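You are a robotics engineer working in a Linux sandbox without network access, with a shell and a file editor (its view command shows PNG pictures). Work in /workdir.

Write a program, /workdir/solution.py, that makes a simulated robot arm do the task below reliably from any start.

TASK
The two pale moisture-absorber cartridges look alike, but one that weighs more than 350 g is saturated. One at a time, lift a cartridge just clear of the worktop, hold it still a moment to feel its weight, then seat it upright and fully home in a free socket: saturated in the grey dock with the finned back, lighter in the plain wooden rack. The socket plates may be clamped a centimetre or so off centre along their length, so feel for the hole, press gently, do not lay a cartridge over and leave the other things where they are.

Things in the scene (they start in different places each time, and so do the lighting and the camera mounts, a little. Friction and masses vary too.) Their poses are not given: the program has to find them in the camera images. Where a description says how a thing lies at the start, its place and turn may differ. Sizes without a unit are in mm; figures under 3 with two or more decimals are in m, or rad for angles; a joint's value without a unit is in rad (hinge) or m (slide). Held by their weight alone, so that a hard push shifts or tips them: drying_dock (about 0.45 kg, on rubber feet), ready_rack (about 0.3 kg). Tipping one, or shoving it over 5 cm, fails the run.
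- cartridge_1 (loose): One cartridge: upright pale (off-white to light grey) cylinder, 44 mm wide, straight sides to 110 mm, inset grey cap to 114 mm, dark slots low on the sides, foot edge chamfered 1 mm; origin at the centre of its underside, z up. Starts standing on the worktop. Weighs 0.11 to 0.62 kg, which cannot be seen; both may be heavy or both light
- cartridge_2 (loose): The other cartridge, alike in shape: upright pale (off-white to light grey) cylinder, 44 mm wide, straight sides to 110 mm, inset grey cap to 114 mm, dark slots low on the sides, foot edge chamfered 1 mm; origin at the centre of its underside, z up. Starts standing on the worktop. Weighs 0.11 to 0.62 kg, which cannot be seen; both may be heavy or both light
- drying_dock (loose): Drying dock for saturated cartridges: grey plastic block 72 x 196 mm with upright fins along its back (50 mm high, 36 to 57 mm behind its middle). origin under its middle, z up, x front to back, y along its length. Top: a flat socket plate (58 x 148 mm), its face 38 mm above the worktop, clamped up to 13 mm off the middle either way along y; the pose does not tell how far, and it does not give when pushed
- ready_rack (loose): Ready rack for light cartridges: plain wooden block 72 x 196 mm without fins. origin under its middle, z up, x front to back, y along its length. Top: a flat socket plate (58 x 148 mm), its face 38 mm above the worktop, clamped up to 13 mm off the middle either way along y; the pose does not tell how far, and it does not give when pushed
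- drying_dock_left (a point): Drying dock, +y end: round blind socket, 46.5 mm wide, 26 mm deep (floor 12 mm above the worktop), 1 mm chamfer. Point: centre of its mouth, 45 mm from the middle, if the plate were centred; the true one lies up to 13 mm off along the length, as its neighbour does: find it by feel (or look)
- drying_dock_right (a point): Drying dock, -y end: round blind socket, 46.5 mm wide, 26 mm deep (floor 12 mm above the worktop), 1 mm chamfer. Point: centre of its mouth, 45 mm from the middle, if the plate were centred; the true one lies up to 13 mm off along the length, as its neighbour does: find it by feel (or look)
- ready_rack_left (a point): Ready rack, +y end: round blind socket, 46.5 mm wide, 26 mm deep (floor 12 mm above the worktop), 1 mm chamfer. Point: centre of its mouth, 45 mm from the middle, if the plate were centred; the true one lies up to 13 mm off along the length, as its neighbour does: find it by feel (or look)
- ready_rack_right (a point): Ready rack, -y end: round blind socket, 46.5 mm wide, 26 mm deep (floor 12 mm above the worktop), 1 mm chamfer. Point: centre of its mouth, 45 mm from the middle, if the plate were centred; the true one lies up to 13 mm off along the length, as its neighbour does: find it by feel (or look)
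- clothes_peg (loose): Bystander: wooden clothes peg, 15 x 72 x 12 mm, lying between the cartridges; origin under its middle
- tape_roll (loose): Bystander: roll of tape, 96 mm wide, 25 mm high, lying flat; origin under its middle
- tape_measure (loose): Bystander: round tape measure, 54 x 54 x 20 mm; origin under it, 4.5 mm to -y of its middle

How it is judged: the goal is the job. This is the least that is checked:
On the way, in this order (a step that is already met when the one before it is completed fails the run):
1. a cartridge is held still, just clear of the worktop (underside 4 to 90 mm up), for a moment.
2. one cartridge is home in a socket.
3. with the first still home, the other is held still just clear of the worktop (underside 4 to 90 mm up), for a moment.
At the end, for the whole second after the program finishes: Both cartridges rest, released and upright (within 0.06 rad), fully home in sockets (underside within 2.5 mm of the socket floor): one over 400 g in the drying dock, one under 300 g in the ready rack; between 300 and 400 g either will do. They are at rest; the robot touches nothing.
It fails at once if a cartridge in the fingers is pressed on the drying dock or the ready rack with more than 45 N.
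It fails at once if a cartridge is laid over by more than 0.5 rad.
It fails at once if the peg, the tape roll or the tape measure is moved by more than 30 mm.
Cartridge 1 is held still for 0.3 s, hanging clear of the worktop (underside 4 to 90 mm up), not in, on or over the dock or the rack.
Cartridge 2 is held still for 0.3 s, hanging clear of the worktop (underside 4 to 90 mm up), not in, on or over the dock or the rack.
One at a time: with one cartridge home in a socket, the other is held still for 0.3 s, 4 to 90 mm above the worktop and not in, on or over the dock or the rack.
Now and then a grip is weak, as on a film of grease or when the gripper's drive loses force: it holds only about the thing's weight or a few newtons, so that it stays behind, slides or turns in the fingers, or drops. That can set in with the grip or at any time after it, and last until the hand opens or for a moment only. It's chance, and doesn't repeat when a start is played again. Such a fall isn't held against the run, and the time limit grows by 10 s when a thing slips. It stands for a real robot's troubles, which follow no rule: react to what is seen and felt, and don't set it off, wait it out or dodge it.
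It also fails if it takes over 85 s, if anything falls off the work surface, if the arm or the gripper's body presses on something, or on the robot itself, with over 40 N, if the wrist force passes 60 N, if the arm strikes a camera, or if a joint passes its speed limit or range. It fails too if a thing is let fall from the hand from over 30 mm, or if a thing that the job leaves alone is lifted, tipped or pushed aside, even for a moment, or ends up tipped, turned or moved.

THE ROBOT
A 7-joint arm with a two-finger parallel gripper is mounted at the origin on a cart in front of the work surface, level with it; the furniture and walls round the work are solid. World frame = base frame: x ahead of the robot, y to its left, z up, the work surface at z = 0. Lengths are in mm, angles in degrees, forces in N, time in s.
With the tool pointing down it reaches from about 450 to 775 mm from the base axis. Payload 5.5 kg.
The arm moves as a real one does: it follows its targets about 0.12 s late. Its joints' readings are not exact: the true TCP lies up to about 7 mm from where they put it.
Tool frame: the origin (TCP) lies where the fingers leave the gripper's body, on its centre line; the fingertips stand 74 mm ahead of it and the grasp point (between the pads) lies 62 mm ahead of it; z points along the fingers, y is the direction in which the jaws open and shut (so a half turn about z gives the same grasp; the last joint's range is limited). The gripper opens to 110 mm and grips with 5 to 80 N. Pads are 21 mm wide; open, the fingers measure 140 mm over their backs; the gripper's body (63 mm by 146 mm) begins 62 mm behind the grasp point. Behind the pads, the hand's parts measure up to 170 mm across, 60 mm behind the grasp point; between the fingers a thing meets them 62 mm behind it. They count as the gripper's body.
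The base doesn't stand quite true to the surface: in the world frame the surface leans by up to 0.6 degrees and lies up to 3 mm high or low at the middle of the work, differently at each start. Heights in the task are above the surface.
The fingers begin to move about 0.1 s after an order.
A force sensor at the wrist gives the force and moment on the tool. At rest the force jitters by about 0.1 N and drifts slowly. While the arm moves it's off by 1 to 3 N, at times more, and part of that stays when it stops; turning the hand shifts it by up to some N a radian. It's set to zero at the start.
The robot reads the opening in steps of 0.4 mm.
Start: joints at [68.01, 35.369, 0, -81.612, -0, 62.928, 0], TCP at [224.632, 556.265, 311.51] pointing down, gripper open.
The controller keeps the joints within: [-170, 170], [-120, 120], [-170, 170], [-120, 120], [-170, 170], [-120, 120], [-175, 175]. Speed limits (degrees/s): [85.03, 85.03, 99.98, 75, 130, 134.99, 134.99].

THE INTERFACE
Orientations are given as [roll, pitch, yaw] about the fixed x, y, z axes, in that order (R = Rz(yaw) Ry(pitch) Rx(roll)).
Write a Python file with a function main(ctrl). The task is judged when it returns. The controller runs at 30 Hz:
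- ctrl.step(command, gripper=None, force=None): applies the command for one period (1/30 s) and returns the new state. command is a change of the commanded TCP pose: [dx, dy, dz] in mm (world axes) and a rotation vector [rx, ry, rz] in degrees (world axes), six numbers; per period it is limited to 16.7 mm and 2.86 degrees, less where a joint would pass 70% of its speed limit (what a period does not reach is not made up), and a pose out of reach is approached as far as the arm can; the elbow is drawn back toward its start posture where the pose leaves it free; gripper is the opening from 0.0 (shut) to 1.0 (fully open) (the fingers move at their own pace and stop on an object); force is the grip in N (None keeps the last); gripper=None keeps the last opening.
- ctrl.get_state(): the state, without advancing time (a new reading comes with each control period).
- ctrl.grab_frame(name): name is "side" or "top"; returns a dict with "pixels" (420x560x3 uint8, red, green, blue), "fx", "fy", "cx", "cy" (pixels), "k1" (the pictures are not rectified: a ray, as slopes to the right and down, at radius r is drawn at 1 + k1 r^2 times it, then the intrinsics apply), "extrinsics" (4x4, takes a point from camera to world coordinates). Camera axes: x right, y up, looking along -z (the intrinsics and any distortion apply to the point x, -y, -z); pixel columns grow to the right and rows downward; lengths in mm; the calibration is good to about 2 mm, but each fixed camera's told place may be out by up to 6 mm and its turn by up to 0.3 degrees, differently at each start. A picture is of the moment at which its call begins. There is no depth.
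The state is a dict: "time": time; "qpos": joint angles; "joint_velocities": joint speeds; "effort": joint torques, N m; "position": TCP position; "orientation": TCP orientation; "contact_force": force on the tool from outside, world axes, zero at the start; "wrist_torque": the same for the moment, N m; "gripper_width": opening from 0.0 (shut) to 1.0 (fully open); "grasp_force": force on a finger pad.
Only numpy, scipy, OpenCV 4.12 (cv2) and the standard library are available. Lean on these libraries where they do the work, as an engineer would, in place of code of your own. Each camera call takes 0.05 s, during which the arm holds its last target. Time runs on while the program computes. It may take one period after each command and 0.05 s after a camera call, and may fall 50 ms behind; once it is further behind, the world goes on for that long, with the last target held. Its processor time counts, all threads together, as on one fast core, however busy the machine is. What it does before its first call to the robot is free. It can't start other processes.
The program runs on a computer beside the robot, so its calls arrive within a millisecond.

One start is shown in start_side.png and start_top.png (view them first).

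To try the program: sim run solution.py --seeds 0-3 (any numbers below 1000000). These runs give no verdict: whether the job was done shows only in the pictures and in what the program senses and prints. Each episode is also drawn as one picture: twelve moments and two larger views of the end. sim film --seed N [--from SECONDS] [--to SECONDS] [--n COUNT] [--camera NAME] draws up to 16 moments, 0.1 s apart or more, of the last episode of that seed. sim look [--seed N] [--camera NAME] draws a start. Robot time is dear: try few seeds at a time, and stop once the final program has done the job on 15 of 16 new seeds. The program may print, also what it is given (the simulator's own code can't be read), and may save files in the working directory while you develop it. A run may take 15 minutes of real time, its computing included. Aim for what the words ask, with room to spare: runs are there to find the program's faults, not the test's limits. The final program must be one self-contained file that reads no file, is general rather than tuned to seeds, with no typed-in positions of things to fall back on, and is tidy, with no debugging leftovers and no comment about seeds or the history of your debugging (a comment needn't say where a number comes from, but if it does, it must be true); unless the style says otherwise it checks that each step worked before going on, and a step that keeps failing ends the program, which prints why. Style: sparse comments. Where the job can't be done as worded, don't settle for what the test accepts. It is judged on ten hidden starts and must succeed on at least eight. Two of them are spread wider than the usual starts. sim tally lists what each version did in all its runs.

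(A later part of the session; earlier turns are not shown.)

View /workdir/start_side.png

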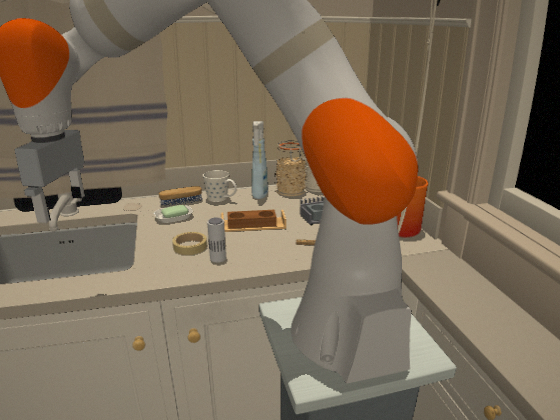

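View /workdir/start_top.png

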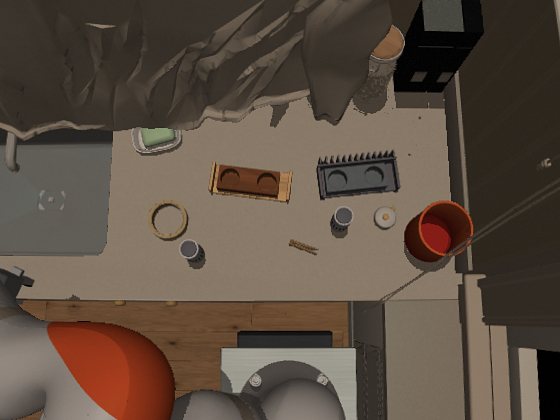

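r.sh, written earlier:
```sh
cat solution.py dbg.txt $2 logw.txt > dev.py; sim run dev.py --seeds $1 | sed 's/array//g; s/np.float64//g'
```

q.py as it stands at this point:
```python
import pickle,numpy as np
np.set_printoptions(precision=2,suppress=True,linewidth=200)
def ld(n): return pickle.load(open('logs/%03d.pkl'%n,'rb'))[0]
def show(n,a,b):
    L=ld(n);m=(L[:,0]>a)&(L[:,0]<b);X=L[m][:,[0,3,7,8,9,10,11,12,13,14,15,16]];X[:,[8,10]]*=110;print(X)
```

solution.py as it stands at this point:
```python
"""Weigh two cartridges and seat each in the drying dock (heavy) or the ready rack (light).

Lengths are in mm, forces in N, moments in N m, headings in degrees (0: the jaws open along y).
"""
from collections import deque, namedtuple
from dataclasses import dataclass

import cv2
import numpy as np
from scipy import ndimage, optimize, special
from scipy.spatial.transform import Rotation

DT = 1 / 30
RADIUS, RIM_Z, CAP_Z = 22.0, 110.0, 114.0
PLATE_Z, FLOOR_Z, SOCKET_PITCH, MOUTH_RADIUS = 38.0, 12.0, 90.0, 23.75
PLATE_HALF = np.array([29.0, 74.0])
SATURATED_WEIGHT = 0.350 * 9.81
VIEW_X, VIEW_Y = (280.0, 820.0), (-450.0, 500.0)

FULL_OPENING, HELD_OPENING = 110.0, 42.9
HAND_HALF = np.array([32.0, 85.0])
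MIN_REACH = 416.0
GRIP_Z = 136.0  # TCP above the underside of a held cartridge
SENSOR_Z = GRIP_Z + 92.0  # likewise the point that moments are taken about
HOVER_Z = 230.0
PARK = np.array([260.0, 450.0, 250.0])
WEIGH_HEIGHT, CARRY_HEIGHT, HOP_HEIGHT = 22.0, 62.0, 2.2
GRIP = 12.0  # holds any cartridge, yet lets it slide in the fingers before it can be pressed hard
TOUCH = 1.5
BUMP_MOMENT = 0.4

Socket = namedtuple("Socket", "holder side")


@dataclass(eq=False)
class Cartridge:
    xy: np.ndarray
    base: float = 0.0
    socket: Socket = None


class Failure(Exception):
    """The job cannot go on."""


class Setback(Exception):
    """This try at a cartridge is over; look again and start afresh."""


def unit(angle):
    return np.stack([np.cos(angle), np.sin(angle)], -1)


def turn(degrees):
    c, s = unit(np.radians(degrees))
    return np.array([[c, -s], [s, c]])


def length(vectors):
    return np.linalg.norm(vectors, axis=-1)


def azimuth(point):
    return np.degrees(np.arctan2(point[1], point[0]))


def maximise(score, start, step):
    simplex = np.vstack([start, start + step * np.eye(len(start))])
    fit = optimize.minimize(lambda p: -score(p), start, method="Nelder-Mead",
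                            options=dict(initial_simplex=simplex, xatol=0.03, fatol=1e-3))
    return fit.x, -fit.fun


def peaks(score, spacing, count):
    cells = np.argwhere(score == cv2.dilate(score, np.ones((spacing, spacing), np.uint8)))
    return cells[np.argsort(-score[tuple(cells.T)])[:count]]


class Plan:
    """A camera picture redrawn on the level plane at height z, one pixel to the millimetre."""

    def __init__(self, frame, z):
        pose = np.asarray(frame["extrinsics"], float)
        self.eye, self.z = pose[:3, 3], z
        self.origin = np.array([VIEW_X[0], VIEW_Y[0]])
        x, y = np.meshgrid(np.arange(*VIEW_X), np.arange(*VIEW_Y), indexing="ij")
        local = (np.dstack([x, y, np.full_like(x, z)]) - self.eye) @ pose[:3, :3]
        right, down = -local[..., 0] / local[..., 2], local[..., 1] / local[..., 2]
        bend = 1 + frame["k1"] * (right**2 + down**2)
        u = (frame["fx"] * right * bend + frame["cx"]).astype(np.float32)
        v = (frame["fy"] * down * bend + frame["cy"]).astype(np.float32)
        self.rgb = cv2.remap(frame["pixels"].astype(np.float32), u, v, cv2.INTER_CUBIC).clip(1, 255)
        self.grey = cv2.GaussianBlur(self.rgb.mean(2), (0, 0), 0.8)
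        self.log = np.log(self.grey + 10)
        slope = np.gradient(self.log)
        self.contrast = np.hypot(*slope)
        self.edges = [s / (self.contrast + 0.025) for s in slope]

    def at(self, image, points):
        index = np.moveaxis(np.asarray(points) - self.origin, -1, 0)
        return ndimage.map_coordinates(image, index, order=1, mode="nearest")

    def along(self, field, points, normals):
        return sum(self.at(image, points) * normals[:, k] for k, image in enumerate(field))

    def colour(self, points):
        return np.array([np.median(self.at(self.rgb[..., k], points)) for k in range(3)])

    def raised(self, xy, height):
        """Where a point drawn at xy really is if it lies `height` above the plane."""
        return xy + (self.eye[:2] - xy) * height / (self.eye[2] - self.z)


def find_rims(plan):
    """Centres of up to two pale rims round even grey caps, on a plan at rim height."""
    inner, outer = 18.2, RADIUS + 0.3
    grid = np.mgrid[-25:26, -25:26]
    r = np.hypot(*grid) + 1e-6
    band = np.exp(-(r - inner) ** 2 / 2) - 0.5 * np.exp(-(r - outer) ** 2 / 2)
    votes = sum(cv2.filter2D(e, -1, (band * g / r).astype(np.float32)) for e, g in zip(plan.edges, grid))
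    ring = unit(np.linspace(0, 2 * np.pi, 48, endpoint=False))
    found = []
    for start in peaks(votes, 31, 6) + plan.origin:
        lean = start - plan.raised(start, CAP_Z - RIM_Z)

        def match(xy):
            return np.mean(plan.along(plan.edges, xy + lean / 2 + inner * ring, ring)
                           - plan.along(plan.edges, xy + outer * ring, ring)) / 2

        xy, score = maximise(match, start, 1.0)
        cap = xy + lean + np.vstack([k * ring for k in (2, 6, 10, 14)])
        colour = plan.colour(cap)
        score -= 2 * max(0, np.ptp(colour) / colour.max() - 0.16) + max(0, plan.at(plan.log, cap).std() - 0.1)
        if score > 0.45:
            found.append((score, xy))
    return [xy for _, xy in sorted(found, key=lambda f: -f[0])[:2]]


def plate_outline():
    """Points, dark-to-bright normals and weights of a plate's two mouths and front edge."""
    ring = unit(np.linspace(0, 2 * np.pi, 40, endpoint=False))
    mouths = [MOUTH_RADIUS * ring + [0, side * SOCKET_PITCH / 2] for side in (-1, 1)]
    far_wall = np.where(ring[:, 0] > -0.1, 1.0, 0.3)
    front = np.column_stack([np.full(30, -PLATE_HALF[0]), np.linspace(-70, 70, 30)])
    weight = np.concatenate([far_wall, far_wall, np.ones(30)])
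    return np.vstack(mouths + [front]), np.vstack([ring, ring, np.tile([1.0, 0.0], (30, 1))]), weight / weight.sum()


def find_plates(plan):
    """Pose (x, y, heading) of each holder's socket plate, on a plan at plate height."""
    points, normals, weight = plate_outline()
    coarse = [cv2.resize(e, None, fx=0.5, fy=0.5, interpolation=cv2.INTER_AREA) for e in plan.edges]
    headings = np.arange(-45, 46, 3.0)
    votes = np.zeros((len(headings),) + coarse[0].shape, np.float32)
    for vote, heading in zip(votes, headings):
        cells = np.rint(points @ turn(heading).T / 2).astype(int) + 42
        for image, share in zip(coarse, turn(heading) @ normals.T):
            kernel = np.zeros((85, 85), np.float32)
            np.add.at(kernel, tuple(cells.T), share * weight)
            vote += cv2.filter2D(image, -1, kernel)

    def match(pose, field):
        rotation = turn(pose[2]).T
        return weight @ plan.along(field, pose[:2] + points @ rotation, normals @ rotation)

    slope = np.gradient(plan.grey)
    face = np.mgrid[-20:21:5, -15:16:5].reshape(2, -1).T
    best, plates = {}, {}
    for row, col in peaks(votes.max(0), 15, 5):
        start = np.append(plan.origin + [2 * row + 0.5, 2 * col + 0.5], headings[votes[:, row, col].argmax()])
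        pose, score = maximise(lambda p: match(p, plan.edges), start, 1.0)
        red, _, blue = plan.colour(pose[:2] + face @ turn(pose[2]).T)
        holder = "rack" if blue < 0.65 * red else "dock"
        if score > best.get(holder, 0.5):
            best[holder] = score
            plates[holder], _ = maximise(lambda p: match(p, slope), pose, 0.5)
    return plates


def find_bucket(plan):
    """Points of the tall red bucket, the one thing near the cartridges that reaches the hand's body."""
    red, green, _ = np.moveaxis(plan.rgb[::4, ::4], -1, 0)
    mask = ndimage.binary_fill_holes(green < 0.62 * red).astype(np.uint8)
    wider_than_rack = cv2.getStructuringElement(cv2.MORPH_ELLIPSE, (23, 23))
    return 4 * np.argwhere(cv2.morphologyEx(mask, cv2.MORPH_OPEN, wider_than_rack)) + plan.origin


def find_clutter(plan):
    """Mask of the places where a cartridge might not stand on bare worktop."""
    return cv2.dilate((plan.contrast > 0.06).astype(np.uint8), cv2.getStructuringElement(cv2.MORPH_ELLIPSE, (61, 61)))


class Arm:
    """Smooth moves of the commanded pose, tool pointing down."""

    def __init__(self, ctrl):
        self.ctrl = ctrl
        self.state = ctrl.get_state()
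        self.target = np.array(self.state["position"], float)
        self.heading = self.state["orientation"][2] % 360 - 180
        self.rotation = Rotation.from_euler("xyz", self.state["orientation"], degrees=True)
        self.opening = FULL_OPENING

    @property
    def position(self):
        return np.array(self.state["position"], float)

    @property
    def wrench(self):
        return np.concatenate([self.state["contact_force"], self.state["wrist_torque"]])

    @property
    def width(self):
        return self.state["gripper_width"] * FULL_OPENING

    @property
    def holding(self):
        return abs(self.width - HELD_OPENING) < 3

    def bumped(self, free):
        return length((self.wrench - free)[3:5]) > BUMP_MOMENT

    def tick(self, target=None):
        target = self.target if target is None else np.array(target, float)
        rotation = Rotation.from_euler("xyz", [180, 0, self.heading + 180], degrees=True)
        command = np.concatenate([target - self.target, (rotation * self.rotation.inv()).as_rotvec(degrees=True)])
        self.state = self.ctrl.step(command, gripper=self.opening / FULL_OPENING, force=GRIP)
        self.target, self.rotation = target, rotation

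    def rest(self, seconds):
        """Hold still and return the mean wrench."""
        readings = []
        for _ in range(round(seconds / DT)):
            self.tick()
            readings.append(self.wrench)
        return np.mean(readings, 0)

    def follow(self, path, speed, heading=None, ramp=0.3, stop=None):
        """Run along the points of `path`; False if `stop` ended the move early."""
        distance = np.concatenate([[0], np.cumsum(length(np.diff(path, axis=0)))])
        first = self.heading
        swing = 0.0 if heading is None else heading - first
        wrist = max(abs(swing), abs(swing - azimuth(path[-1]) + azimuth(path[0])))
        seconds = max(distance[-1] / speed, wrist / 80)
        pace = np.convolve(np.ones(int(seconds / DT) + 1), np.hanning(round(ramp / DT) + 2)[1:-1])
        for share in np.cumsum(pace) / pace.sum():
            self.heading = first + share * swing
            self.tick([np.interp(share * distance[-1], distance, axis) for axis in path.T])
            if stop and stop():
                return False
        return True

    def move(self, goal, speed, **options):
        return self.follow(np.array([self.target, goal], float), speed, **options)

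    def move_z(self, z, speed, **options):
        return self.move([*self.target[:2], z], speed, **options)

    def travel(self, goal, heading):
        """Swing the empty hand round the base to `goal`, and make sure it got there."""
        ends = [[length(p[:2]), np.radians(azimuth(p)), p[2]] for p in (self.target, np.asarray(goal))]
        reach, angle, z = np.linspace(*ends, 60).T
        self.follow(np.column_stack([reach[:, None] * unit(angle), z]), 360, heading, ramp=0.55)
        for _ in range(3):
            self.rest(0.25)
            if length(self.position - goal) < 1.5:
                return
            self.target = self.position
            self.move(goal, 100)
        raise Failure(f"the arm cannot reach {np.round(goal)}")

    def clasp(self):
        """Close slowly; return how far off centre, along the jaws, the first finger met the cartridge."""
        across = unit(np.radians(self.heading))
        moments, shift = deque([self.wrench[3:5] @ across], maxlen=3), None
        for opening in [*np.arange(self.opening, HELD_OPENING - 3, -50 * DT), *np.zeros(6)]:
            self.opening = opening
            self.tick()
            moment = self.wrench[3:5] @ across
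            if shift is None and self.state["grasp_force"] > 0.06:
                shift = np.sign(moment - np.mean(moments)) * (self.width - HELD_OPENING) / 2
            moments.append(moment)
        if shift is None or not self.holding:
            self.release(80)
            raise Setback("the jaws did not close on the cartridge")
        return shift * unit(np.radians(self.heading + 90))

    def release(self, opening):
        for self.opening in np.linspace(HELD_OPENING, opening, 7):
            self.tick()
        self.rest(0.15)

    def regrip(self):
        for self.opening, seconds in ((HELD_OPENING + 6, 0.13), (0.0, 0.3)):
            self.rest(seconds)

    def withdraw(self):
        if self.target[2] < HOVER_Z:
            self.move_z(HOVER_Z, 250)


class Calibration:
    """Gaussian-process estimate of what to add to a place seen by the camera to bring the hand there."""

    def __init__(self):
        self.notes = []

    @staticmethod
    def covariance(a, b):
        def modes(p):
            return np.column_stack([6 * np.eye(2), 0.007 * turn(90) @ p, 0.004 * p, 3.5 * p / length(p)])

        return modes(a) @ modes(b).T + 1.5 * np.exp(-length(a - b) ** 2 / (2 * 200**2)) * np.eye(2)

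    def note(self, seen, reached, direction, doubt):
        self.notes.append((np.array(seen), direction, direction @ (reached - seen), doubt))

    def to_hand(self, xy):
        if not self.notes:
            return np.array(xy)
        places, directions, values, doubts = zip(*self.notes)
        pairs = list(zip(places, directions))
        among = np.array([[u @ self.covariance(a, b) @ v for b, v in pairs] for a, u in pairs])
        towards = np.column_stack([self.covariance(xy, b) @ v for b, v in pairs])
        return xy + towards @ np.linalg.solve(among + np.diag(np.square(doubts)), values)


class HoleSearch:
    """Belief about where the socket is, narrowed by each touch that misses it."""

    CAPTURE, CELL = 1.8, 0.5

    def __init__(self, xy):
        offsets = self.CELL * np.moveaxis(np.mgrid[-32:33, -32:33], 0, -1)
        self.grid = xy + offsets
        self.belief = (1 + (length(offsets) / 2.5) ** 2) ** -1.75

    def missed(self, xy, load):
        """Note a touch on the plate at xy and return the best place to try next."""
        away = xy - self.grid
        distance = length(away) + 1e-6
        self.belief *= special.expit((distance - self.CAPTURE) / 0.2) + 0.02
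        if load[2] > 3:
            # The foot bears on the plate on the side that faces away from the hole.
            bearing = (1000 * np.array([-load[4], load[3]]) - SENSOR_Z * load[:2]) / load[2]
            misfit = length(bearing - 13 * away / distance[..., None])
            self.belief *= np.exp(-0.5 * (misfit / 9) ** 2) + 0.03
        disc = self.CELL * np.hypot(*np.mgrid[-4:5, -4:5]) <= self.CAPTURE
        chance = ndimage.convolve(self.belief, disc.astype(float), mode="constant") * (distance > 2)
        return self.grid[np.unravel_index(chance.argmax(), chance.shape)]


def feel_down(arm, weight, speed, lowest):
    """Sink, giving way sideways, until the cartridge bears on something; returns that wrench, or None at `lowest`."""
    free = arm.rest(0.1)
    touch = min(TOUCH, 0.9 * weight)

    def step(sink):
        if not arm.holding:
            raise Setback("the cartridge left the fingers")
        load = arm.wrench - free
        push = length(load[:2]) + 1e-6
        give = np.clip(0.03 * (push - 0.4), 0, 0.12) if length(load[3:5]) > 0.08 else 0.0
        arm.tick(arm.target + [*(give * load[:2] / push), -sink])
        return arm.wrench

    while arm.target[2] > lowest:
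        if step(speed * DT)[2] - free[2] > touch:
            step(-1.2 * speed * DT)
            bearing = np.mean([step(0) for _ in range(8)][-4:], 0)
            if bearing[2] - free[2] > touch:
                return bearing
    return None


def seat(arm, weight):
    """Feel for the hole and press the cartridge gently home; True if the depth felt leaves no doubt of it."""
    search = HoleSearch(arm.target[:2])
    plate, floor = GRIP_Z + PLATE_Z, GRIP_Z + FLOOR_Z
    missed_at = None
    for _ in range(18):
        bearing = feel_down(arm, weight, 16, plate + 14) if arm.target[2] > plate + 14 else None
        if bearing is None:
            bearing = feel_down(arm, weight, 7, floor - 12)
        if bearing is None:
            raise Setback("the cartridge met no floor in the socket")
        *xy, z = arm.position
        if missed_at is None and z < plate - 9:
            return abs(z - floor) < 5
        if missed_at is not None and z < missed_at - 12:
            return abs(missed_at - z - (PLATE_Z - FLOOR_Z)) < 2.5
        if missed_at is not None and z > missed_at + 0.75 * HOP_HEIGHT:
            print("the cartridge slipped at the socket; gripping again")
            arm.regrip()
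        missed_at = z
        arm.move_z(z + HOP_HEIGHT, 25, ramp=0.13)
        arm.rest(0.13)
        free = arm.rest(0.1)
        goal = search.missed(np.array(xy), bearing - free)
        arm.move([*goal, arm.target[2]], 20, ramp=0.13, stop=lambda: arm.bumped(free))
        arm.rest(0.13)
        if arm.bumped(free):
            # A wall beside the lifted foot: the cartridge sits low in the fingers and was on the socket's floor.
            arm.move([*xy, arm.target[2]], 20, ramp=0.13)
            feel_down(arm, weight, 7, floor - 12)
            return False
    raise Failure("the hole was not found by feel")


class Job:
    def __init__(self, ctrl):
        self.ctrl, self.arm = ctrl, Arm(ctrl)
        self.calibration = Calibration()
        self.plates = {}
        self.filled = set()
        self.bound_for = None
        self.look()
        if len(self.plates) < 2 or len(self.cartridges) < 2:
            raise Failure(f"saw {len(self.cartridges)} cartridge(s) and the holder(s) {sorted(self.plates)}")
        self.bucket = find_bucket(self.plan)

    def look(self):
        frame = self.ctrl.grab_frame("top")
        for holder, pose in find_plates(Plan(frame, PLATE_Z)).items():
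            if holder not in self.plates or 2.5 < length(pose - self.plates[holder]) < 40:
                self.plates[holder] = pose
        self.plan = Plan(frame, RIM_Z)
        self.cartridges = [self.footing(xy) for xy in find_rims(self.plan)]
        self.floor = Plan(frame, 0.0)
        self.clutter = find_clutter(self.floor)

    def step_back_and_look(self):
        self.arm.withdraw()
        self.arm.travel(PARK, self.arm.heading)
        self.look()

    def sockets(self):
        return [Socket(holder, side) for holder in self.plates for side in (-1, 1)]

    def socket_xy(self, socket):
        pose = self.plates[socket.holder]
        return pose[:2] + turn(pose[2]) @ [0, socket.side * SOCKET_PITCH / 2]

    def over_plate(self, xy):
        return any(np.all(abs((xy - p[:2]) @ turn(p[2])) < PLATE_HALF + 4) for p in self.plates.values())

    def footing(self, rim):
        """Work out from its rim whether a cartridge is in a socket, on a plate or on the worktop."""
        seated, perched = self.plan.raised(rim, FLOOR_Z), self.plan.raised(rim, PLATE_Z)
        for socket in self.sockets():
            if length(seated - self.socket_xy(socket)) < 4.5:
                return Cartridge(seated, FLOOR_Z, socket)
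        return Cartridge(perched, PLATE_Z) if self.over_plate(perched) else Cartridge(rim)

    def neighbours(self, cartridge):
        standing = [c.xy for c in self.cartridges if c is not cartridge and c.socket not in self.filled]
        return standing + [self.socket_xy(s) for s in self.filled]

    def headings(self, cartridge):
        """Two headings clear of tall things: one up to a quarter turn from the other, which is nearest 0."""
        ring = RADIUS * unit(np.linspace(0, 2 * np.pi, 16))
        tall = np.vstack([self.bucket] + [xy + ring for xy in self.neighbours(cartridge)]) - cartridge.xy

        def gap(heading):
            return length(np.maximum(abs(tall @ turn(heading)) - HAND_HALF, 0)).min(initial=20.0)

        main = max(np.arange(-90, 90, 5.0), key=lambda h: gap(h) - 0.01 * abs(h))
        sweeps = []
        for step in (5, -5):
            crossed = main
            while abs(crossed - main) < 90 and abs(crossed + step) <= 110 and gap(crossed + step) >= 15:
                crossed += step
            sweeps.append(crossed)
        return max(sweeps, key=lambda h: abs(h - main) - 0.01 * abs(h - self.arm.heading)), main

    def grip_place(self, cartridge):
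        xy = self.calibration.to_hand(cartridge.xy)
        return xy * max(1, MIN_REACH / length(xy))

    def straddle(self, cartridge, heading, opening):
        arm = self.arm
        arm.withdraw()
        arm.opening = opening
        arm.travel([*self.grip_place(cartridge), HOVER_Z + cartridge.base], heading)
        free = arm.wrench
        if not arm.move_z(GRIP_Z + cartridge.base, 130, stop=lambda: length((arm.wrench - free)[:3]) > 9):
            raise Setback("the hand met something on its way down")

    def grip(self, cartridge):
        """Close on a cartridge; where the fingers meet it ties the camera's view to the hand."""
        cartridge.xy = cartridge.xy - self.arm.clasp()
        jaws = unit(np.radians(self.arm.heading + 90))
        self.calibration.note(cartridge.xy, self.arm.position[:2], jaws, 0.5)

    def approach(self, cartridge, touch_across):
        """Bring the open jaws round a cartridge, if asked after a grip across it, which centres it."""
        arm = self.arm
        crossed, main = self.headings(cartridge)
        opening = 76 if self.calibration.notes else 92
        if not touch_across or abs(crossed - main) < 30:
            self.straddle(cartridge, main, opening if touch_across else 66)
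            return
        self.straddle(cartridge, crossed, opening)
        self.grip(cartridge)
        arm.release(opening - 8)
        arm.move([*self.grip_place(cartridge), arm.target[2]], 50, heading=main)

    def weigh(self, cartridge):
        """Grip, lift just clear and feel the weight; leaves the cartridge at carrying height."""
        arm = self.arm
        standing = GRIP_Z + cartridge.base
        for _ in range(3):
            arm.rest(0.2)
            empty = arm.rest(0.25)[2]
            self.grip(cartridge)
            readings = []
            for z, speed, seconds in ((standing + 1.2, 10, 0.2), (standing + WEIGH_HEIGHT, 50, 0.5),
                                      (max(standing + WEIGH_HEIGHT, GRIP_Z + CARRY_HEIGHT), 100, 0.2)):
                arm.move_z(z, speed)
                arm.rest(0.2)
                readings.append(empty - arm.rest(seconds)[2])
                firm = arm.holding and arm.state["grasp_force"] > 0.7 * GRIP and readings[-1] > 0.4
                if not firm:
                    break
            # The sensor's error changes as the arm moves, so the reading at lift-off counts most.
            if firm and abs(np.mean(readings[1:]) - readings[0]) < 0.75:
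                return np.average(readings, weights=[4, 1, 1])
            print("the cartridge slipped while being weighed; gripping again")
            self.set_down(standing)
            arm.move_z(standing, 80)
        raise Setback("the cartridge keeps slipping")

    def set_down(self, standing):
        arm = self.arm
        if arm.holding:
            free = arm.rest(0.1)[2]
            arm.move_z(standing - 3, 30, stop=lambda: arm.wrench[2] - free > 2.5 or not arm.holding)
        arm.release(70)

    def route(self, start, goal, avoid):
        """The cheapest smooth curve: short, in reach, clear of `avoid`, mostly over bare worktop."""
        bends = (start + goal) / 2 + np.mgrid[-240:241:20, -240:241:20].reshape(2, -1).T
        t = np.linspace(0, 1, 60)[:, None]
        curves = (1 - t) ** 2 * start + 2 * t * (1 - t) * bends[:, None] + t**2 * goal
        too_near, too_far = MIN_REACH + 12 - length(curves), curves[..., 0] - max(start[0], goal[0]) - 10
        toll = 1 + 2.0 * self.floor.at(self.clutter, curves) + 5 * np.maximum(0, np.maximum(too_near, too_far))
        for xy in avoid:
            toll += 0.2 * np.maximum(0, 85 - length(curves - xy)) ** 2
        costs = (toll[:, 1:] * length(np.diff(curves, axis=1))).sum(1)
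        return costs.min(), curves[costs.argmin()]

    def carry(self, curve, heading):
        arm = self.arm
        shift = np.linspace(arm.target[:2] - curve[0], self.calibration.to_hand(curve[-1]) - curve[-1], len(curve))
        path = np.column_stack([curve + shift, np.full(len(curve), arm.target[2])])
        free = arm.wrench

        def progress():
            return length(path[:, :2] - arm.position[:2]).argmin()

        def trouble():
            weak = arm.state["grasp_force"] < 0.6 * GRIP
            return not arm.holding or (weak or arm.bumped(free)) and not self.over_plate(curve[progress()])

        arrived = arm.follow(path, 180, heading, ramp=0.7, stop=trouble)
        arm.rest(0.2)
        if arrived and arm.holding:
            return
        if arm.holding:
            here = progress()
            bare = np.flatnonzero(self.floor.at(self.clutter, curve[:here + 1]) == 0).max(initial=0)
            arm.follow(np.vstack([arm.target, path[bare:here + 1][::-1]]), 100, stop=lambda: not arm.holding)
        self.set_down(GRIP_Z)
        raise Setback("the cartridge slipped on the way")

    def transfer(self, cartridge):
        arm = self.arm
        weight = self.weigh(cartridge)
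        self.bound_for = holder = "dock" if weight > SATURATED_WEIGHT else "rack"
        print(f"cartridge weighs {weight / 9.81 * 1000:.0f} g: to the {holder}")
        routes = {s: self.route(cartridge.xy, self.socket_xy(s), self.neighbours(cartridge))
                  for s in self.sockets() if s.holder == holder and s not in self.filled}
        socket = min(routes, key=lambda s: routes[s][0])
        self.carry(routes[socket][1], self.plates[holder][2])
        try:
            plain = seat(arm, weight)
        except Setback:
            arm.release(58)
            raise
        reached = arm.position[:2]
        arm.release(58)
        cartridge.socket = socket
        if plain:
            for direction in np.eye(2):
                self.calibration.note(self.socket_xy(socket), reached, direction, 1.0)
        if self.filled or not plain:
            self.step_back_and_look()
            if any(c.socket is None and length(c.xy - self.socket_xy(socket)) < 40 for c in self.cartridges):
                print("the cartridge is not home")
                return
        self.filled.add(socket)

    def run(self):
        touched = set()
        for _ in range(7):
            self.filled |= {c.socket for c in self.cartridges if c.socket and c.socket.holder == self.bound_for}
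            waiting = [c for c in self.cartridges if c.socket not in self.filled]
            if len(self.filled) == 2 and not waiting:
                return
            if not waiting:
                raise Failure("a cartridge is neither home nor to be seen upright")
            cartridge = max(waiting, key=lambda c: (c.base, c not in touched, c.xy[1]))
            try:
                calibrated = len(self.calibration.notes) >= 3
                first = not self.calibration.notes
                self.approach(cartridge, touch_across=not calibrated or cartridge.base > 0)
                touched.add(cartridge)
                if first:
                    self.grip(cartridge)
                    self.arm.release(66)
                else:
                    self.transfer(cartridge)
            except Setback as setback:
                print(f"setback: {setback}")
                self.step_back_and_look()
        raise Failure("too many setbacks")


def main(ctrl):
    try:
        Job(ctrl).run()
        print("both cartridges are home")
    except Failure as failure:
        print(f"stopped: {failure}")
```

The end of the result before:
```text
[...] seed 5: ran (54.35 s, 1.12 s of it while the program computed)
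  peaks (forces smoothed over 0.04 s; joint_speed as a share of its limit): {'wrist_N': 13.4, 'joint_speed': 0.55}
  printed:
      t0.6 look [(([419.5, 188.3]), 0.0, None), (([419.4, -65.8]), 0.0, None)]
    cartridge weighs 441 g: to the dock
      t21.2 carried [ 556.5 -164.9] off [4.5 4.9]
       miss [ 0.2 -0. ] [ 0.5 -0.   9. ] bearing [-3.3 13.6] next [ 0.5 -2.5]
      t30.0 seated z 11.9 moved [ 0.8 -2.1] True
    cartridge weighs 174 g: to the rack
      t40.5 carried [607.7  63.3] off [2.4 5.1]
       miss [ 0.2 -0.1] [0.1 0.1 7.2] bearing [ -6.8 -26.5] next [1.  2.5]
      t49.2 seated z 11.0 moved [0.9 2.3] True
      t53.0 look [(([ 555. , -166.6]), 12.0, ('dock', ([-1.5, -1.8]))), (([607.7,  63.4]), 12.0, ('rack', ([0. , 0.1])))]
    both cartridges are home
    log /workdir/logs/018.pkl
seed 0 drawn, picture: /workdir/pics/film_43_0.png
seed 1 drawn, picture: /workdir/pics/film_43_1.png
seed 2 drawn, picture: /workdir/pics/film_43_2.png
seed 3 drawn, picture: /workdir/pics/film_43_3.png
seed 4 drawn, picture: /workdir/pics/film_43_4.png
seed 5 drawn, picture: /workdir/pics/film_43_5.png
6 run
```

```bash
cd /workdir; python3 -c "
from q import *
R=[]
for n in range(9,19):
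  L=ld(n);g=L[:,14]>5;z=L[:,3];f=L[:,9]
  for i in np.flatnonzero(g[1:]&~g[:-1])+1:
    if i+90>len(L) or not g[i:i+90].all(): continue
    j=i-1
    while L[j,14]>.01: j-=1
    e=f[j-10:j].mean();z0=z[i];k=i+np.argmax(z[i:]>z0+.25)
    k2=i+np.argmax(z[i:]>z0+2);k3=i+np.argmax(z[i:]>z0+21.9);k4=i+np.argmax(z[i:]>z0+61.7)
    print(n,L[i,1:3].round(),'z',z[k-1:k+5]-z0,'w',e-f[k-1:k+5],'| rest %.2f lift %.2f hold %.2f rise %.2f top %.2f'%(e-f[k+7:k+14].mean(),e-f[k2-3:k3+2].mean(),e-f[k3+2:k3+14].mean(),e-f[k3+14:k4+2].mean(),e-f[k4+1:k4+7].mean()))
" | sort -k2,3
```

View /workdir/pics/film_43_5.png

```text
17 [ 431. -138.] z [0.13 0.28 0.43 0.62 0.77 0.91] w [4.15 4.45 4.27 4.09 4.01 4.14] | rest 4.27 lift 4.40 hold 4.61 rise 4.33 top 4.19
10 [ 472. -122.] z [0.19 0.33 0.48 0.65 0.83 0.92] w [2.23 2.2  2.02 1.9  2.11 2.32] | rest 2.42 lift 2.63 hold 2.40 rise 2.87 top 2.82
14 [ 472. -122.] z [0.15 0.27 0.47 0.65 0.79 0.9 ] w [2.23 2.37 2.2  2.17 1.93 1.96] | rest 2.20 lift 2.47 hold 2.34 rise 2.54 top 2.51
12 [ 523. -137.] z [0.19 0.28 0.47 0.64 0.8  0.9 ] w [2.53 2.57 2.33 2.22 2.12 2.26] | rest 2.30 lift 2.37 hold 2.22 rise 2.47 top 2.43
16 [ 523. -137.] z [0.15 0.29 0.45 0.61 0.79 0.9 ] w [2.47 2.69 2.62 2.38 2.15 2.19] | rest 2.22 lift 2.55 hold 2.30 rise 2.38 top 2.47
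14 [419. 142.] z [0.15 0.29 0.48 0.65 0.81 0.91] w [2.87 2.91 2.71 2.82 2.64 2.77] | rest 2.66 lift 2.91 hold 3.15 rise 3.07 top 3.06
18 [420. -62.] z [0.15 0.29 0.44 0.65 0.77 0.9 ] w [4.21 4.12 4.09 4.22 4.08 4.19] | rest 4.14 lift 4.43 hold 4.96 rise 4.58 top 4.24
18 [420. 188.] z [0.17 0.33 0.5  0.67 0.81 0.96] w [1.52 1.58 1.51 1.22 1.41 1.48] | rest 1.48 lift 1.95 hold 2.25 rise 1.98 top 1.98
13 [438. -83.] z [0.23 0.39 0.54 0.7  0.86 0.97] w [1.45 1.18 1.23 1.04 1.29 1.27] | rest 1.38 lift 1.48 hold 1.37 rise 1.39 top 1.20
9 [438. -83.] z [0.2  0.35 0.51 0.69 0.83 0.95] w [1.2  0.98 1.05 1.06 0.94 0.93] | rest 1.04 lift 1.19 hold 1.20 rise 1.33 top 1.20
11 [460.  21.] z [0.2  0.32 0.51 0.69 0.85 0.98] w [1.35 1.29 1.37 1.27 1.34 1.37] | rest 1.48 lift 1.85 hold 1.54 rise 1.61 top 1.79
15 [460.  21.] z [0.18 0.33 0.52 0.68 0.84 0.96] w [1.29 1.18 1.31 1.11 1.04 1.1 ] | rest 1.25 lift 1.69 hold 2.16 rise 1.68 top 1.52
13 [493.  45.] z [0.15 0.27 0.48 0.62 0.8  0.93] w [2.57 2.45 2.3  2.28 2.2  2.36] | rest 2.45 lift 2.61 hold 2.61 rise 2.66 top 2.76
17 [501.  45.] z [0.12 0.26 0.43 0.6  0.75 0.87] w [4.8  4.8  4.58 4.5  4.69 4.81] | rest 4.62 lift 4.79 hold 5.01 rise 4.88 top 4.61
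16 [524. 200.] z [0.22 0.39 0.56 0.72 0.83 0.95] w [4.99 5.01 4.97 4.97 4.97 4.91] | rest 5.07 lift 5.14 hold 5.84 rise 4.82 top 5.65
15 [525. 268.] z [0.23 0.39 0.58 0.75 0.88 0.94] w [3.39 3.18 3.13 3.16 3.11 3.11] | rest 3.29 lift 3.24 hold 3.94 rise 2.50 top 2.94
```

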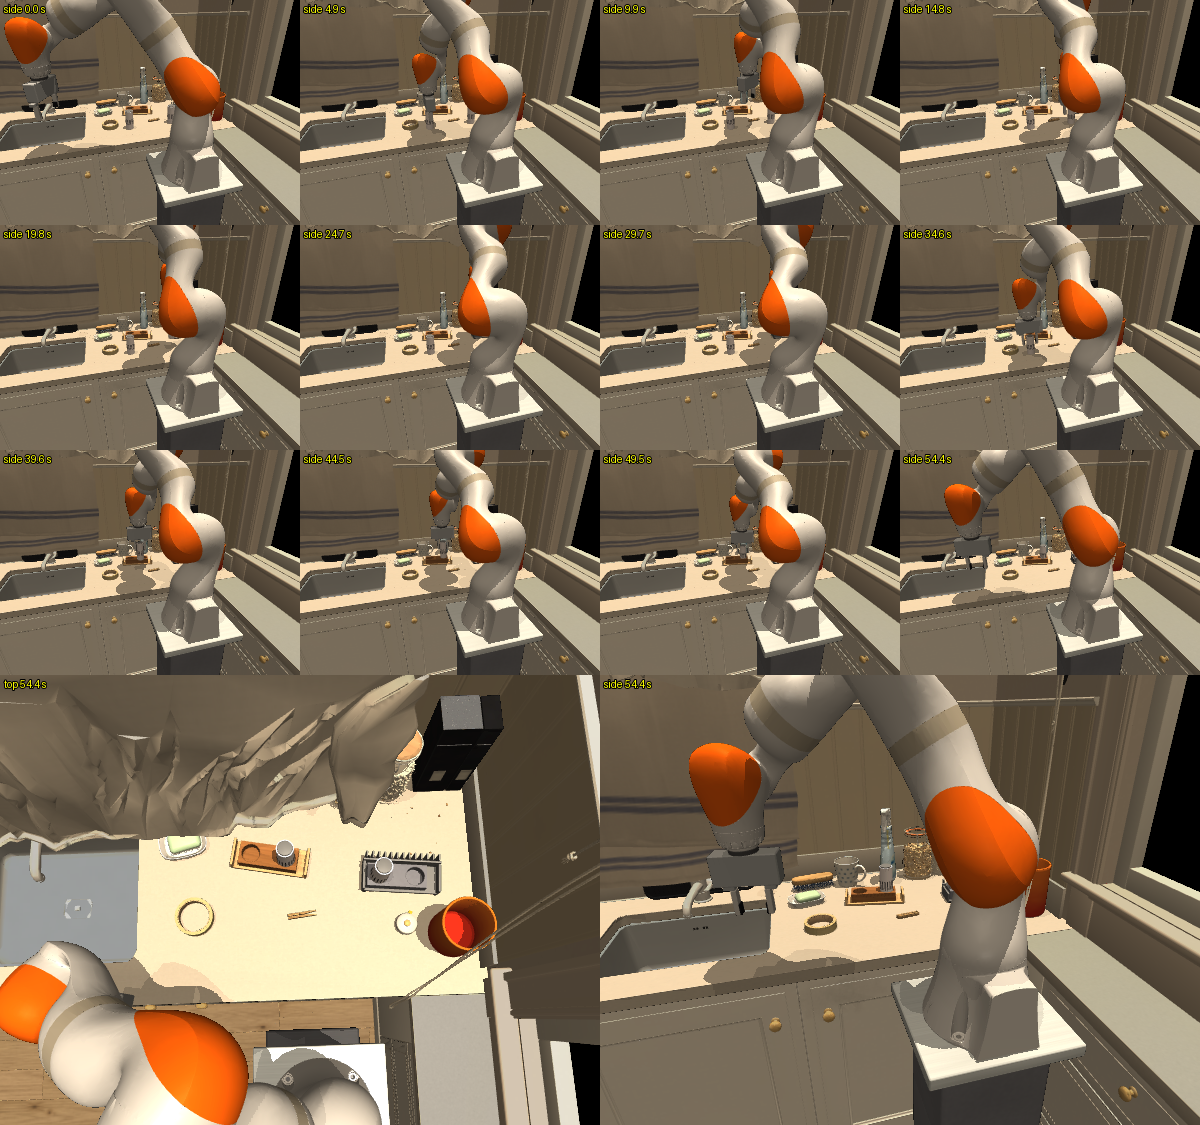

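```bash
cd /workdir; python3 -c "
import pickle,numpy as np,solution as S
np.set_printoptions(precision=1,suppress=True)
for n in [7,8,13,14,15,16,17,18]:
  F=pickle.load(open('logs/%03d.pkl'%n,'rb'))[1];p0=S.find_plates(S.Plan(F[0][2],38))
  for t,_,f in F[1:]:
    p=S.find_plates(S.Plan(f,38));print(n,round(t),{k:p[k]-p0[k] for k in p})
"
python3 - <<'E'
s=open('/workdir/solution.py').read()
a=s.index('    def weigh(self');b=s.index('    def route(self')
s=s[:a]+'''    def lift_off(self, cartridge):
        """Grip and just take the load; returns the empty hand's reading and the weight.

        The sensor's error changes as the arm moves, so this tiny move gives the truest weight.
        """
        arm = self.arm
        weights = []
        while True:
            arm.rest(0.2)
            empty = arm.rest(0.25)[2]
            self.grip(cartridge)
            arm.move_z(GRIP_Z + cartridge.base + 0.6, 3, ramp=0.13)
            arm.rest(0.1)
            weights.append(empty - arm.rest(0.25)[2])
            if len(weights) == 3 or abs(np.mean(weights) - SATURATED_WEIGHT) > 0.45 / len(weights):
                return empty, np.mean(weights)
            arm.move_z(GRIP_Z + cartridge.base, 3, ramp=0.13)
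            arm.release(52)

    def weigh(self, cartridge):
        """Lift a cartridge just clear, hold it still and return its weight; leaves it at carrying height."""
        arm = self.arm
        standing = GRIP_Z + cartridge.base
        for _ in range(3):
            empty, first = self.lift_off(cartridge)
            start = len(arm.loads)
            arm.move_z(standing + WEIGH_HEIGHT, 40)
            arm.rest(0.8)
            if first > 0.5 and arm.firm:
                arm.move_z(GRIP_Z + CARRY_HEIGHT, 90)
                arm.rest(0.15)
                hanging = empty - np.mean(arm.loads[start:])
                if arm.firm and abs(hanging - first) < 0.8:
                    return (3 * first + hanging) / 4
            print("the cartridge slipped while being weighed; gripping again")
            self.set_down(standing)
            arm.move_z(standing, 80)
        raise Setback("the cartridge keeps slipping")

    def set_down(self, standing):
        arm = self.arm
        free = arm.wrench[2]
        for z, speed in ((standing + 12, 80), (standing - 3, 10)):
            if arm.holding:
                arm.move_z(z, speed, stop=lambda: arm.wrench[2] - free > 3 or not arm.holding)
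        arm.release(70)

'''+s[b:]
s=s.replace('''        self.opening = FULL_OPENING

''','''        self.opening = FULL_OPENING
        self.loads = []

''')
s=s.replace('''        self.target, self.rotation = target, rotation
''','''        self.target, self.rotation = target, rotation
        self.loads.append(self.wrench[2])
''')
s=s.replace('''    def bumped(self''','''    @property
    def firm(self):
        return self.holding and self.state["grasp_force"] > 0.6 * GRIP

    def bumped(self''')
s=s.replace('''            weak = arm.state["grasp_force"] < 0.6 * GRIP
            return not arm.holding or (weak or arm.bumped(free)) and not self.over_plate(curve[progress()])
''','''            if self.over_plate(curve[progress()]):
                return not arm.holding
            return not arm.firm or arm.bumped(free)
''')
s=s.replace("< 4.5:\n                return Cartridge","< (9 if socket in self.filled else 5):\n                return Cartridge")
s=s.replace('''            if holder not in self.plates or 2.5 < length(pose - self.plates[holder]) < 40:
                self.plates[holder] = pose
''','''            if holder not in self.plates or 2.5 < length(pose - self.plates[holder]) < 40:
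                self.plates[holder] = pose
''')
s=s.replace('''        self.floor = Plan(frame, 0.0)
''','''        loose = [c.xy for c in self.cartridges if c.socket is None]
        self.filled = {s for s in self.filled if all(length(xy - self.socket_xy(s)) > 45 for xy in loose)}
        self.filled |= {c.socket for c in self.cartridges if c.socket and c.socket.holder == self.bound_for}
        self.floor = Plan(frame, 0.0)
''')
a=s.index('        reached = arm.position[:2]');b=s.index('def main')
s=s[:a]+'''        reached = arm.position[:2]
        arm.release(58)
        if plain:
            cartridge.socket = socket
            self.filled.add(socket)
            for direction in np.eye(2):
                self.calibration.note(self.socket_xy(socket), reached, direction, 1.0)
            if len(self.filled) < 2:
                return
        self.step_back_and_look()
        if len(self.waiting()) + len(self.filled) < 2 and not plain:
            print("the socket is out of the camera's sight; going by the walls felt round the cartridge")
            self.filled.add(socket)

    def waiting(self):
        return [c for c in self.cartridges if c.socket not in self.filled]

    def run(self):
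        # Touching both cartridges both ways before the first is moved calibrates the camera across the worktop.
        untouched = 2
        for _ in range(7):
            if len(self.filled) == 2 and not self.waiting():
                return
            if not self.waiting():
                raise Failure("a cartridge is neither home nor to be seen upright")
            side = 1 if untouched == 2 else -1
            cartridge = max(self.waiting(), key=lambda c: (c.base, side * c.xy[1]))
            try:
                self.approach(cartridge, touch_across=untouched > 0 or cartridge.base == PLATE_Z)
                if untouched == 2:
                    self.grip(cartridge)
                    self.arm.release(66)
                    untouched = 1
                else:
                    untouched = 0
                    self.transfer(cartridge)
            except Setback as setback:
                print(f"setback: {setback}")
                self.step_back_and_look()
        raise Failure("too many setbacks")


'''+s[b:]
open('/workdir/solution.py','w').write(s)
E
cat >> dbg.txt <<'E'
_wrap(Job, 'lift_off', lambda s, r, c: print('  t%.1f liftoff %.2f' % (s.arm.state['time'], r[1])))
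E
cat > jolts.py <<'E'
import sys
from q import *
for n in range(int(sys.argv[1]),int(sys.argv[2])+1):
  L=ld(n);f=L[:,9];d=f[:-1]-f[1:];e=f[2:]-f[1:-1]
  m=(d[:-1]>1.8)&(e>1.2)&(L[1:-1,14]>1)&(f[:-2]<1.5)
  w=(L[:,15]==0)&(np.roll(L[:,15],6)==0)&(L[:,14]<8)
  print(n,'jolt',L[1:-1][m][:,0],'weak',L[w,0][:4],'maxF %.0f'%np.linalg.norm(L[:,7:10],axis=1).max())
E
```

```text
7 13 {'dock': array([-0.,  0., -0.]), 'rack': array([-0., -0., -0.])}
7 59 {'dock': array([-0.,  0.,  0.]), 'rack': array([-0. , -0.3, -0.1])}
7 81 {'dock': array([-0.,  0., -0.])}
8 12 {'dock': array([-0.,  0., -0.]), 'rack': array([ 0., -0., -0.])}
8 59 {'dock': array([0., 0., 0.]), 'rack': array([ 0.1,  0. , -0.3])}
8 82 {'dock': array([-0., -0.,  0.])}
13 50 {'dock': array([-0., -0.,  0.])}
14 49 {'dock': array([-0.,  0., -0.])}
15 55 {'dock': array([0., 0., 0.])}
16 54 {'dock': array([-0.1,  0.4,  0.2]), 'rack': array([0.1, 0.2, 0.1])}
17 51 {'rack': array([-0. , -0.3, -0. ]), 'dock': array([ 0.1, -0.7, -0. ])}
18 53 {'dock': array([ 0.1,  0.2, -0.2]), 'rack': array([ 0.2, -0.2,  0.3])}
```

```bash
cd /workdir; python3 - <<'E'
s=open('solution.py').read()
s=s.replace('''        except Setback:
            arm.release(58)
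            raise
''','''        except Setback as setback:
            print(f"over the socket: {setback}")
            plain = False
''')
s=s.replace('''            print("the socket is out of the camera's sight; going by the walls felt round the cartridge")''','''            print("the camera cannot see the cartridge; taking it to be in the socket, unconfirmed")''')
open('solution.py','w').write(s)
E
bash r.sh 12-23 | grep -v "t0.[67] look"; python3 jolts.py 19 30
```

```text
seed 12: ran (49.35 s, 1.18 s of it while the program computed)
  peaks (forces smoothed over 0.04 s; joint_speed as a share of its limit): {'wrist_N': 12.49, 'joint_speed': 0.54}
  printed:
      t17.0 liftoff 4.21
    cartridge weighs 430 g: to the dock
      t20.9 carried [ 575.4 -158.8] off [2.8 1.6]
      t27.6 seated z 13.4 moved [-0.2  0. ] True
      t33.1 liftoff 2.16
    cartridge weighs 223 g: to the rack
      t37.3 carried [666.   70.4] off [0.7 2. ]
      t44.1 seated z 13.2 moved [-0.1 -0.1] True
      t48.0 look [(([ 574.2, -159. ]), 12.0, ('dock', ([-1.2, -0.2]))), (([665.1,  68.8]), 12.0, ('rack', ([-0.9, -1.6])))]
    both cartridges are home
    log /workdir/logs/019.pkl
seed 13: ran (57.27 s, 1.17 s of it while the program computed)
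  peaks (forces smoothed over 0.04 s; joint_speed as a share of its limit): {'wrist_N': 10.14, 'joint_speed': 0.7}
  printed:
      t17.2 liftoff 2.49
    cartridge weighs 252 g: to the rack
      t22.3 carried [651.6  41.6] off [-1.9  2.8]
      t29.3 seated z 11.7 moved [ 0.2 -0. ] True
      t39.8 liftoff 3.55
    cartridge weighs 361 g: to the dock
      t44.6 carried [ 655.9 -113.7] off [-1.1  2.7]
      t51.6 seated z 11.0 moved [-0.3  0. ] True
      t56.0 look [(([652.6,  39.8]), 12.0, ('rack', ([ 0.9, -1.9])))]
    both cartridges are home
    log /workdir/logs/022.pkl
seed 14: ran (53.58 s, 1.12 s of it while the program computed)
  peaks (forces smoothed over 0.04 s; joint_speed as a share of its limit): {'wrist_N': 14.12, 'joint_speed': 0.5}
  printed:
      t20.9 liftoff 3.49
    cartridge weighs 357 g: to the dock
      t25.0 carried [ 521.2 -172.9] off [ 4.2 -2.9]
      t31.8 seated z 13.0 moved [-0.2  0.1] True
      t37.5 liftoff 2.53
    cartridge weighs 262 g: to the rack
      t41.8 carried [650.3 147.7] off [ 2.5 -1.1]
      t48.6 seated z 13.0 moved [-0.2 -0. ] True
      t52.3 look [(([ 521.3, -173. ]), 12.0, ('dock', ([ 0.1, -0. ]))), (([649.8, 148.1]), 12.0, ('rack', ([-0.5,  0.3])))]
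    both cartridges are home
    log /workdir/logs/020.pkl
seed 15: ran (53.63 s, 1.19 s of it while the program computed)
  peaks (forces smoothed over 0.04 s; joint_speed as a share of its limit): {'wrist_N': 10.17, 'joint_speed': 0.69}
  printed:
      t16.9 liftoff 5.80
    cartridge weighs 592 g: to the dock
      t21.8 carried [628.5  80.1] off [1.7 2. ]
      t28.3 seated z 15.0 moved [-0.  -0.1] True
      t33.6 liftoff 2.70
    cartridge weighs 294 g: to the rack
      t39.2 carried [ 623.3 -177.4] off [3.7 1.1]
       miss [ 0.1 -0. ] [ 0.7 -0.2  6.2] bearing [-18.1  12.4] next [ 2.5 -1.5]
      t47.8 seated z 12.0 moved [ 2.4 -1.5] True
      t52.3 look [(([627.5,  78.1]), 12.0, ('dock', ([-1. , -1.9]))), (([ 624.1, -179.6]), 12.0, ('rack', ([ 0.8, -2.1])))]
    both cartridges are home
    log /workdir/logs/021.pkl
seed 16: ran (50.0 s, 1.17 s of it while the program computed)
  peaks (forces smoothed over 0.04 s; joint_speed as a share of its limit): {'wrist_N': 9.3, 'joint_speed': 0.54}
  printed:
      t16.9 liftoff 5.89
    cartridge weighs 604 g: to the dock
      t21.3 carried [ 647.3 -179.1] off [4.5 9.3]
      t28.1 seated z 13.0 moved [-0.   0.2] True
      t33.8 liftoff 2.71
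    cartridge weighs 278 g: to the rack
      t38.0 carried [628.8  75.7] off [2.9 9.4]
      t44.8 seated z 12.3 moved [-0.1 -0. ] True
      t48.7 look [(([ 647.1, -179.4]), 12.0, ('dock', ([-0.2, -0.2]))), (([628.5,  75.3]), 12.0, ('rack', ([-0.3, -0.4])))]
    both cartridges are home
    log /workdir/logs/023.pkl
seed 17: ran (69.73 s, 1.78 s of it while the program computed)
  peaks (forces smoothed over 0.04 s; joint_speed as a share of its limit): {'wrist_N': 22.25, 'joint_speed': 0.54}
  printed:
      t16.6 liftoff 0.19
    the cartridge slipped while being weighed; gripping again
      t23.1 liftoff 1.82
    cartridge weighs 186 g: to the rack
      t27.1 carried [ 533.1 -176.8] off [9.1 2. ]
      t34.0 seated z 12.6 moved [ 0.1 -0.1] True
      t39.3 liftoff 1.03
    cartridge weighs 117 g: to the rack
    setback: the cartridge slipped on the way
      t48.1 look [(([ 538.2, -192.1]), 12.0, ('rack', ([-1.1,  0.7]))), (([487.2,   4.3]), 0.0, None)]
      t53.2 liftoff 2.12
    cartridge weighs 209 g: to the rack
      t57.2 carried [ 530.3 -103.2] off [8.4 2.2]
      t64.2 seated z 11.2 moved [-0.3  0.1] True
      t68.4 look [(([ 530. , -103.2]), 12.0, ('rack', ([-0.3, -0.1]))), (([ 538.2, -192.1]), 12.0, ('rack', ([-1.1,  0.6])))]
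    both cartridges are home
    log /workdir/logs/026.pkl
seed 18: ran (50.38 s, 1.14 s of it while the program computed)
  peaks (forces smoothed over 0.04 s; joint_speed as a share of its limit): {'wrist_N': 12.26, 'joint_speed': 0.53}
  printed:
      t16.6 liftoff 4.07
    cartridge weighs 421 g: to the dock
      t21.3 carried [ 568.  -211.9] off [ 1.2 -0.7]
      t28.3 seated z 13.3 moved [ 0.5 -0.5] True
      t34.4 liftoff 1.47
    cartridge weighs 157 g: to the rack
      t38.9 carried [550.9 171.2] off [-0.9  0.3]
      t45.6 seated z 13.5 moved [-0.2 -0. ] True
      t49.1 look [(([ 566.1, -211.7]), 12.0, ('dock', ([-1.8,  0.1]))), (([550.2, 170.3]), 12.0, ('rack', ([-0.7, -0.9])))]
    both cartridges are home
    log /workdir/logs/025.pkl
seed 19: ran (48.65 s, 1.15 s of it while the program computed)
  peaks (forces smoothed over 0.04 s; joint_speed as a share of its limit): {'wrist_N': 11.71, 'joint_speed': 0.53}
  printed:
      t17.0 liftoff 5.60
    cartridge weighs 585 g: to the dock
      t21.0 carried [ 635.4 -145.9] off [ 0.2 -2.5]
      t27.7 seated z 13.4 moved [-0.1 -0.1] True
      t33.1 liftoff 1.27
    cartridge weighs 135 g: to the rack
      t37.2 carried [524.4 256.5] off [-1.6 -0.9]
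      t44.1 seated z 12.5 moved [-0.  -0.2] True
      t47.4 look [(([ 634.7, -146.2]), 12.0, ('dock', ([-0.7, -0.4]))), (([525.6, 256.3]), 12.0, ('rack', ([ 1.2, -0.2])))]
    both cartridges are home
    log /workdir/logs/024.pkl
seed 20: ran (64.35 s, 1.08 s of it while the program computed)
  peaks (forces smoothed over 0.04 s; joint_speed as a share of its limit): {'wrist_N': 24.38, 'joint_speed': 0.52}
  printed:
      t17.0 liftoff 1.16
    the cartridge slipped while being weighed; gripping again
      t28.8 liftoff 3.42
    cartridge weighs 349 g: to the rack
      t33.9 carried [513.7 108.3] off [1.6 8.9]
       miss [0.1 0.1] [-0.   0.4  8.3] bearing [ -5.5 -17.8] next [1.  2.5]
      t42.7 seated z 10.0 moved [1.  2.4] True
      t47.7 liftoff 1.42
    cartridge weighs 151 g: to the rack
      t52.4 carried [495.7 196.5] off [ 1.6 10.2]
      t59.8 seated z 11.3 moved [0.1 0.3] True
      t63.0 look [(([495.7, 196.6]), 12.0, ('rack', ([0.1, 0.1]))), (([514.1, 109.1]), 12.0, ('rack', ([0.4, 0.8])))]
    both cartridges are home
    log /workdir/logs/028.pkl
seed 21: ran (67.08 s, 1.12 s of it while the program computed)
  peaks (forces smoothed over 0.04 s; joint_speed as a share of its limit): {'wrist_N': 23.79, 'joint_speed': 0.54}
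  printed:
      t17.0 liftoff 0.75
    the cartridge slipped while being weighed; gripping again
      t24.2 liftoff 0.55
    the cartridge slipped while being weighed; gripping again
      t34.7 liftoff 3.39
    cartridge weighs 347 g: to the rack
      t38.7 carried [528.4 -66.8] off [-3.6  0.1]
      t45.8 seated z 11.0 moved [-0.2 -0.1] True
      t51.0 liftoff 2.75
    cartridge weighs 280 g: to the rack
      t55.0 carried [542.3  22.1] off [-4.5 -0.1]
      t62.0 seated z 11.9 moved [-0.2  0.1] True
      t65.8 look [(([542.1,  22.3]), 12.0, ('rack', ([-0.1,  0.2]))), (([528.1, -66.5]), 12.0, ('rack', ([-0.3,  0.3])))]
    both cartridges are home
    log /workdir/logs/029.pkl
seed 22: ran (52.81 s, 1.14 s of it while the program computed)
  peaks (forces smoothed over 0.04 s; joint_speed as a share of its limit): {'wrist_N': 9.0, 'joint_speed': 0.54}
  printed:
      t15.9 liftoff 5.51
    cartridge weighs 567 g: to the dock
      t20.1 carried [ 615.1 -171.3] off [3.8 7. ]
      t27.1 seated z 11.8 moved [-0.2 -0. ] True
      t35.0 liftoff 3.11
    cartridge weighs 324 g: to the rack
      t39.3 carried [606.8 174.8] off [0.5 7.5]
       miss [0.2 0. ] [0.6 0.3 6.5] bearing [-19.3 -19.9] next [2. 2.]
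      t47.9 seated z 11.4 moved [1.9 1.9] True
      t51.5 look [(([ 615.9, -171.9]), 12.0, ('dock', ([ 0.8, -0.6]))), (([608.5, 175.3]), 12.0, ('rack', ([1.6, 0.5])))]
    both cartridges are home
    log /workdir/logs/027.pkl
seed 23: ran (51.01 s, 1.11 s of it while the program computed)
  peaks (forces smoothed over 0.04 s; joint_speed as a share of its limit): {'wrist_N': 11.71, 'joint_speed': 0.65}
  printed:
      t17.0 liftoff 5.01
    cartridge weighs 511 g: to the dock
      t21.8 carried [625.8  72.9] off [-0.7  9.6]
      t28.7 seated z 12.0 moved [-0.1 -0.1] True
      t33.6 liftoff 1.24
    cartridge weighs 132 g: to the rack
      t38.6 carried [ 603.5 -160.4] off [1.5 9.3]
      t45.3 seated z 13.8 moved [-0.1  0.1] True
      t49.7 look [(([625.8,  72.1]), 12.0, ('dock', ([ 0. , -0.8]))), (([ 602.6, -161.4]), 12.0, ('rack', ([-0.9, -1.1])))]
    both cartridges are home
    log /workdir/logs/030.pkl
seed 12 drawn, picture: /workdir/pics/film_55_12.png
seed 13 drawn, picture: /workdir/pics/film_55_13.png
seed 14 drawn, picture: /workdir/pics/film_55_14.png
seed 15 drawn, picture: /workdir/pics/film_55_15.png
seed 16 drawn, picture: /workdir/pics/film_55_16.png
seed 17 drawn, picture: /workdir/pics/film_55_17.png
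seed 18 drawn, picture: /workdir/pics/film_55_18.png
seed 19 drawn, picture: /workdir/pics/film_55_19.png
seed 20 drawn, picture: /workdir/pics/film_55_20.png
seed 21 drawn, picture: /workdir/pics/film_55_21.png
seed 22 drawn, picture: /workdir/pics/film_55_22.png
seed 23 drawn, picture: /workdir/pics/film_55_23.png
12 run
19 jolt [] weak [] maxF 14
20 jolt [] weak [] maxF 15
21 jolt [] weak [] maxF 11
22 jolt [] weak [] maxF 11
23 jolt [] weak [] maxF 11
24 jolt [] weak [] maxF 12
25 jolt [] weak [] maxF 13
26 jolt [] weak [16.02 16.06 16.09 16.12] maxF 24
27 jolt [] weak [] maxF 10
28 jolt [] weak [] maxF 26
29 jolt [] weak [23.74 23.77 23.81 23.84] maxF 25
30 jolt [] weak [] maxF 13
```

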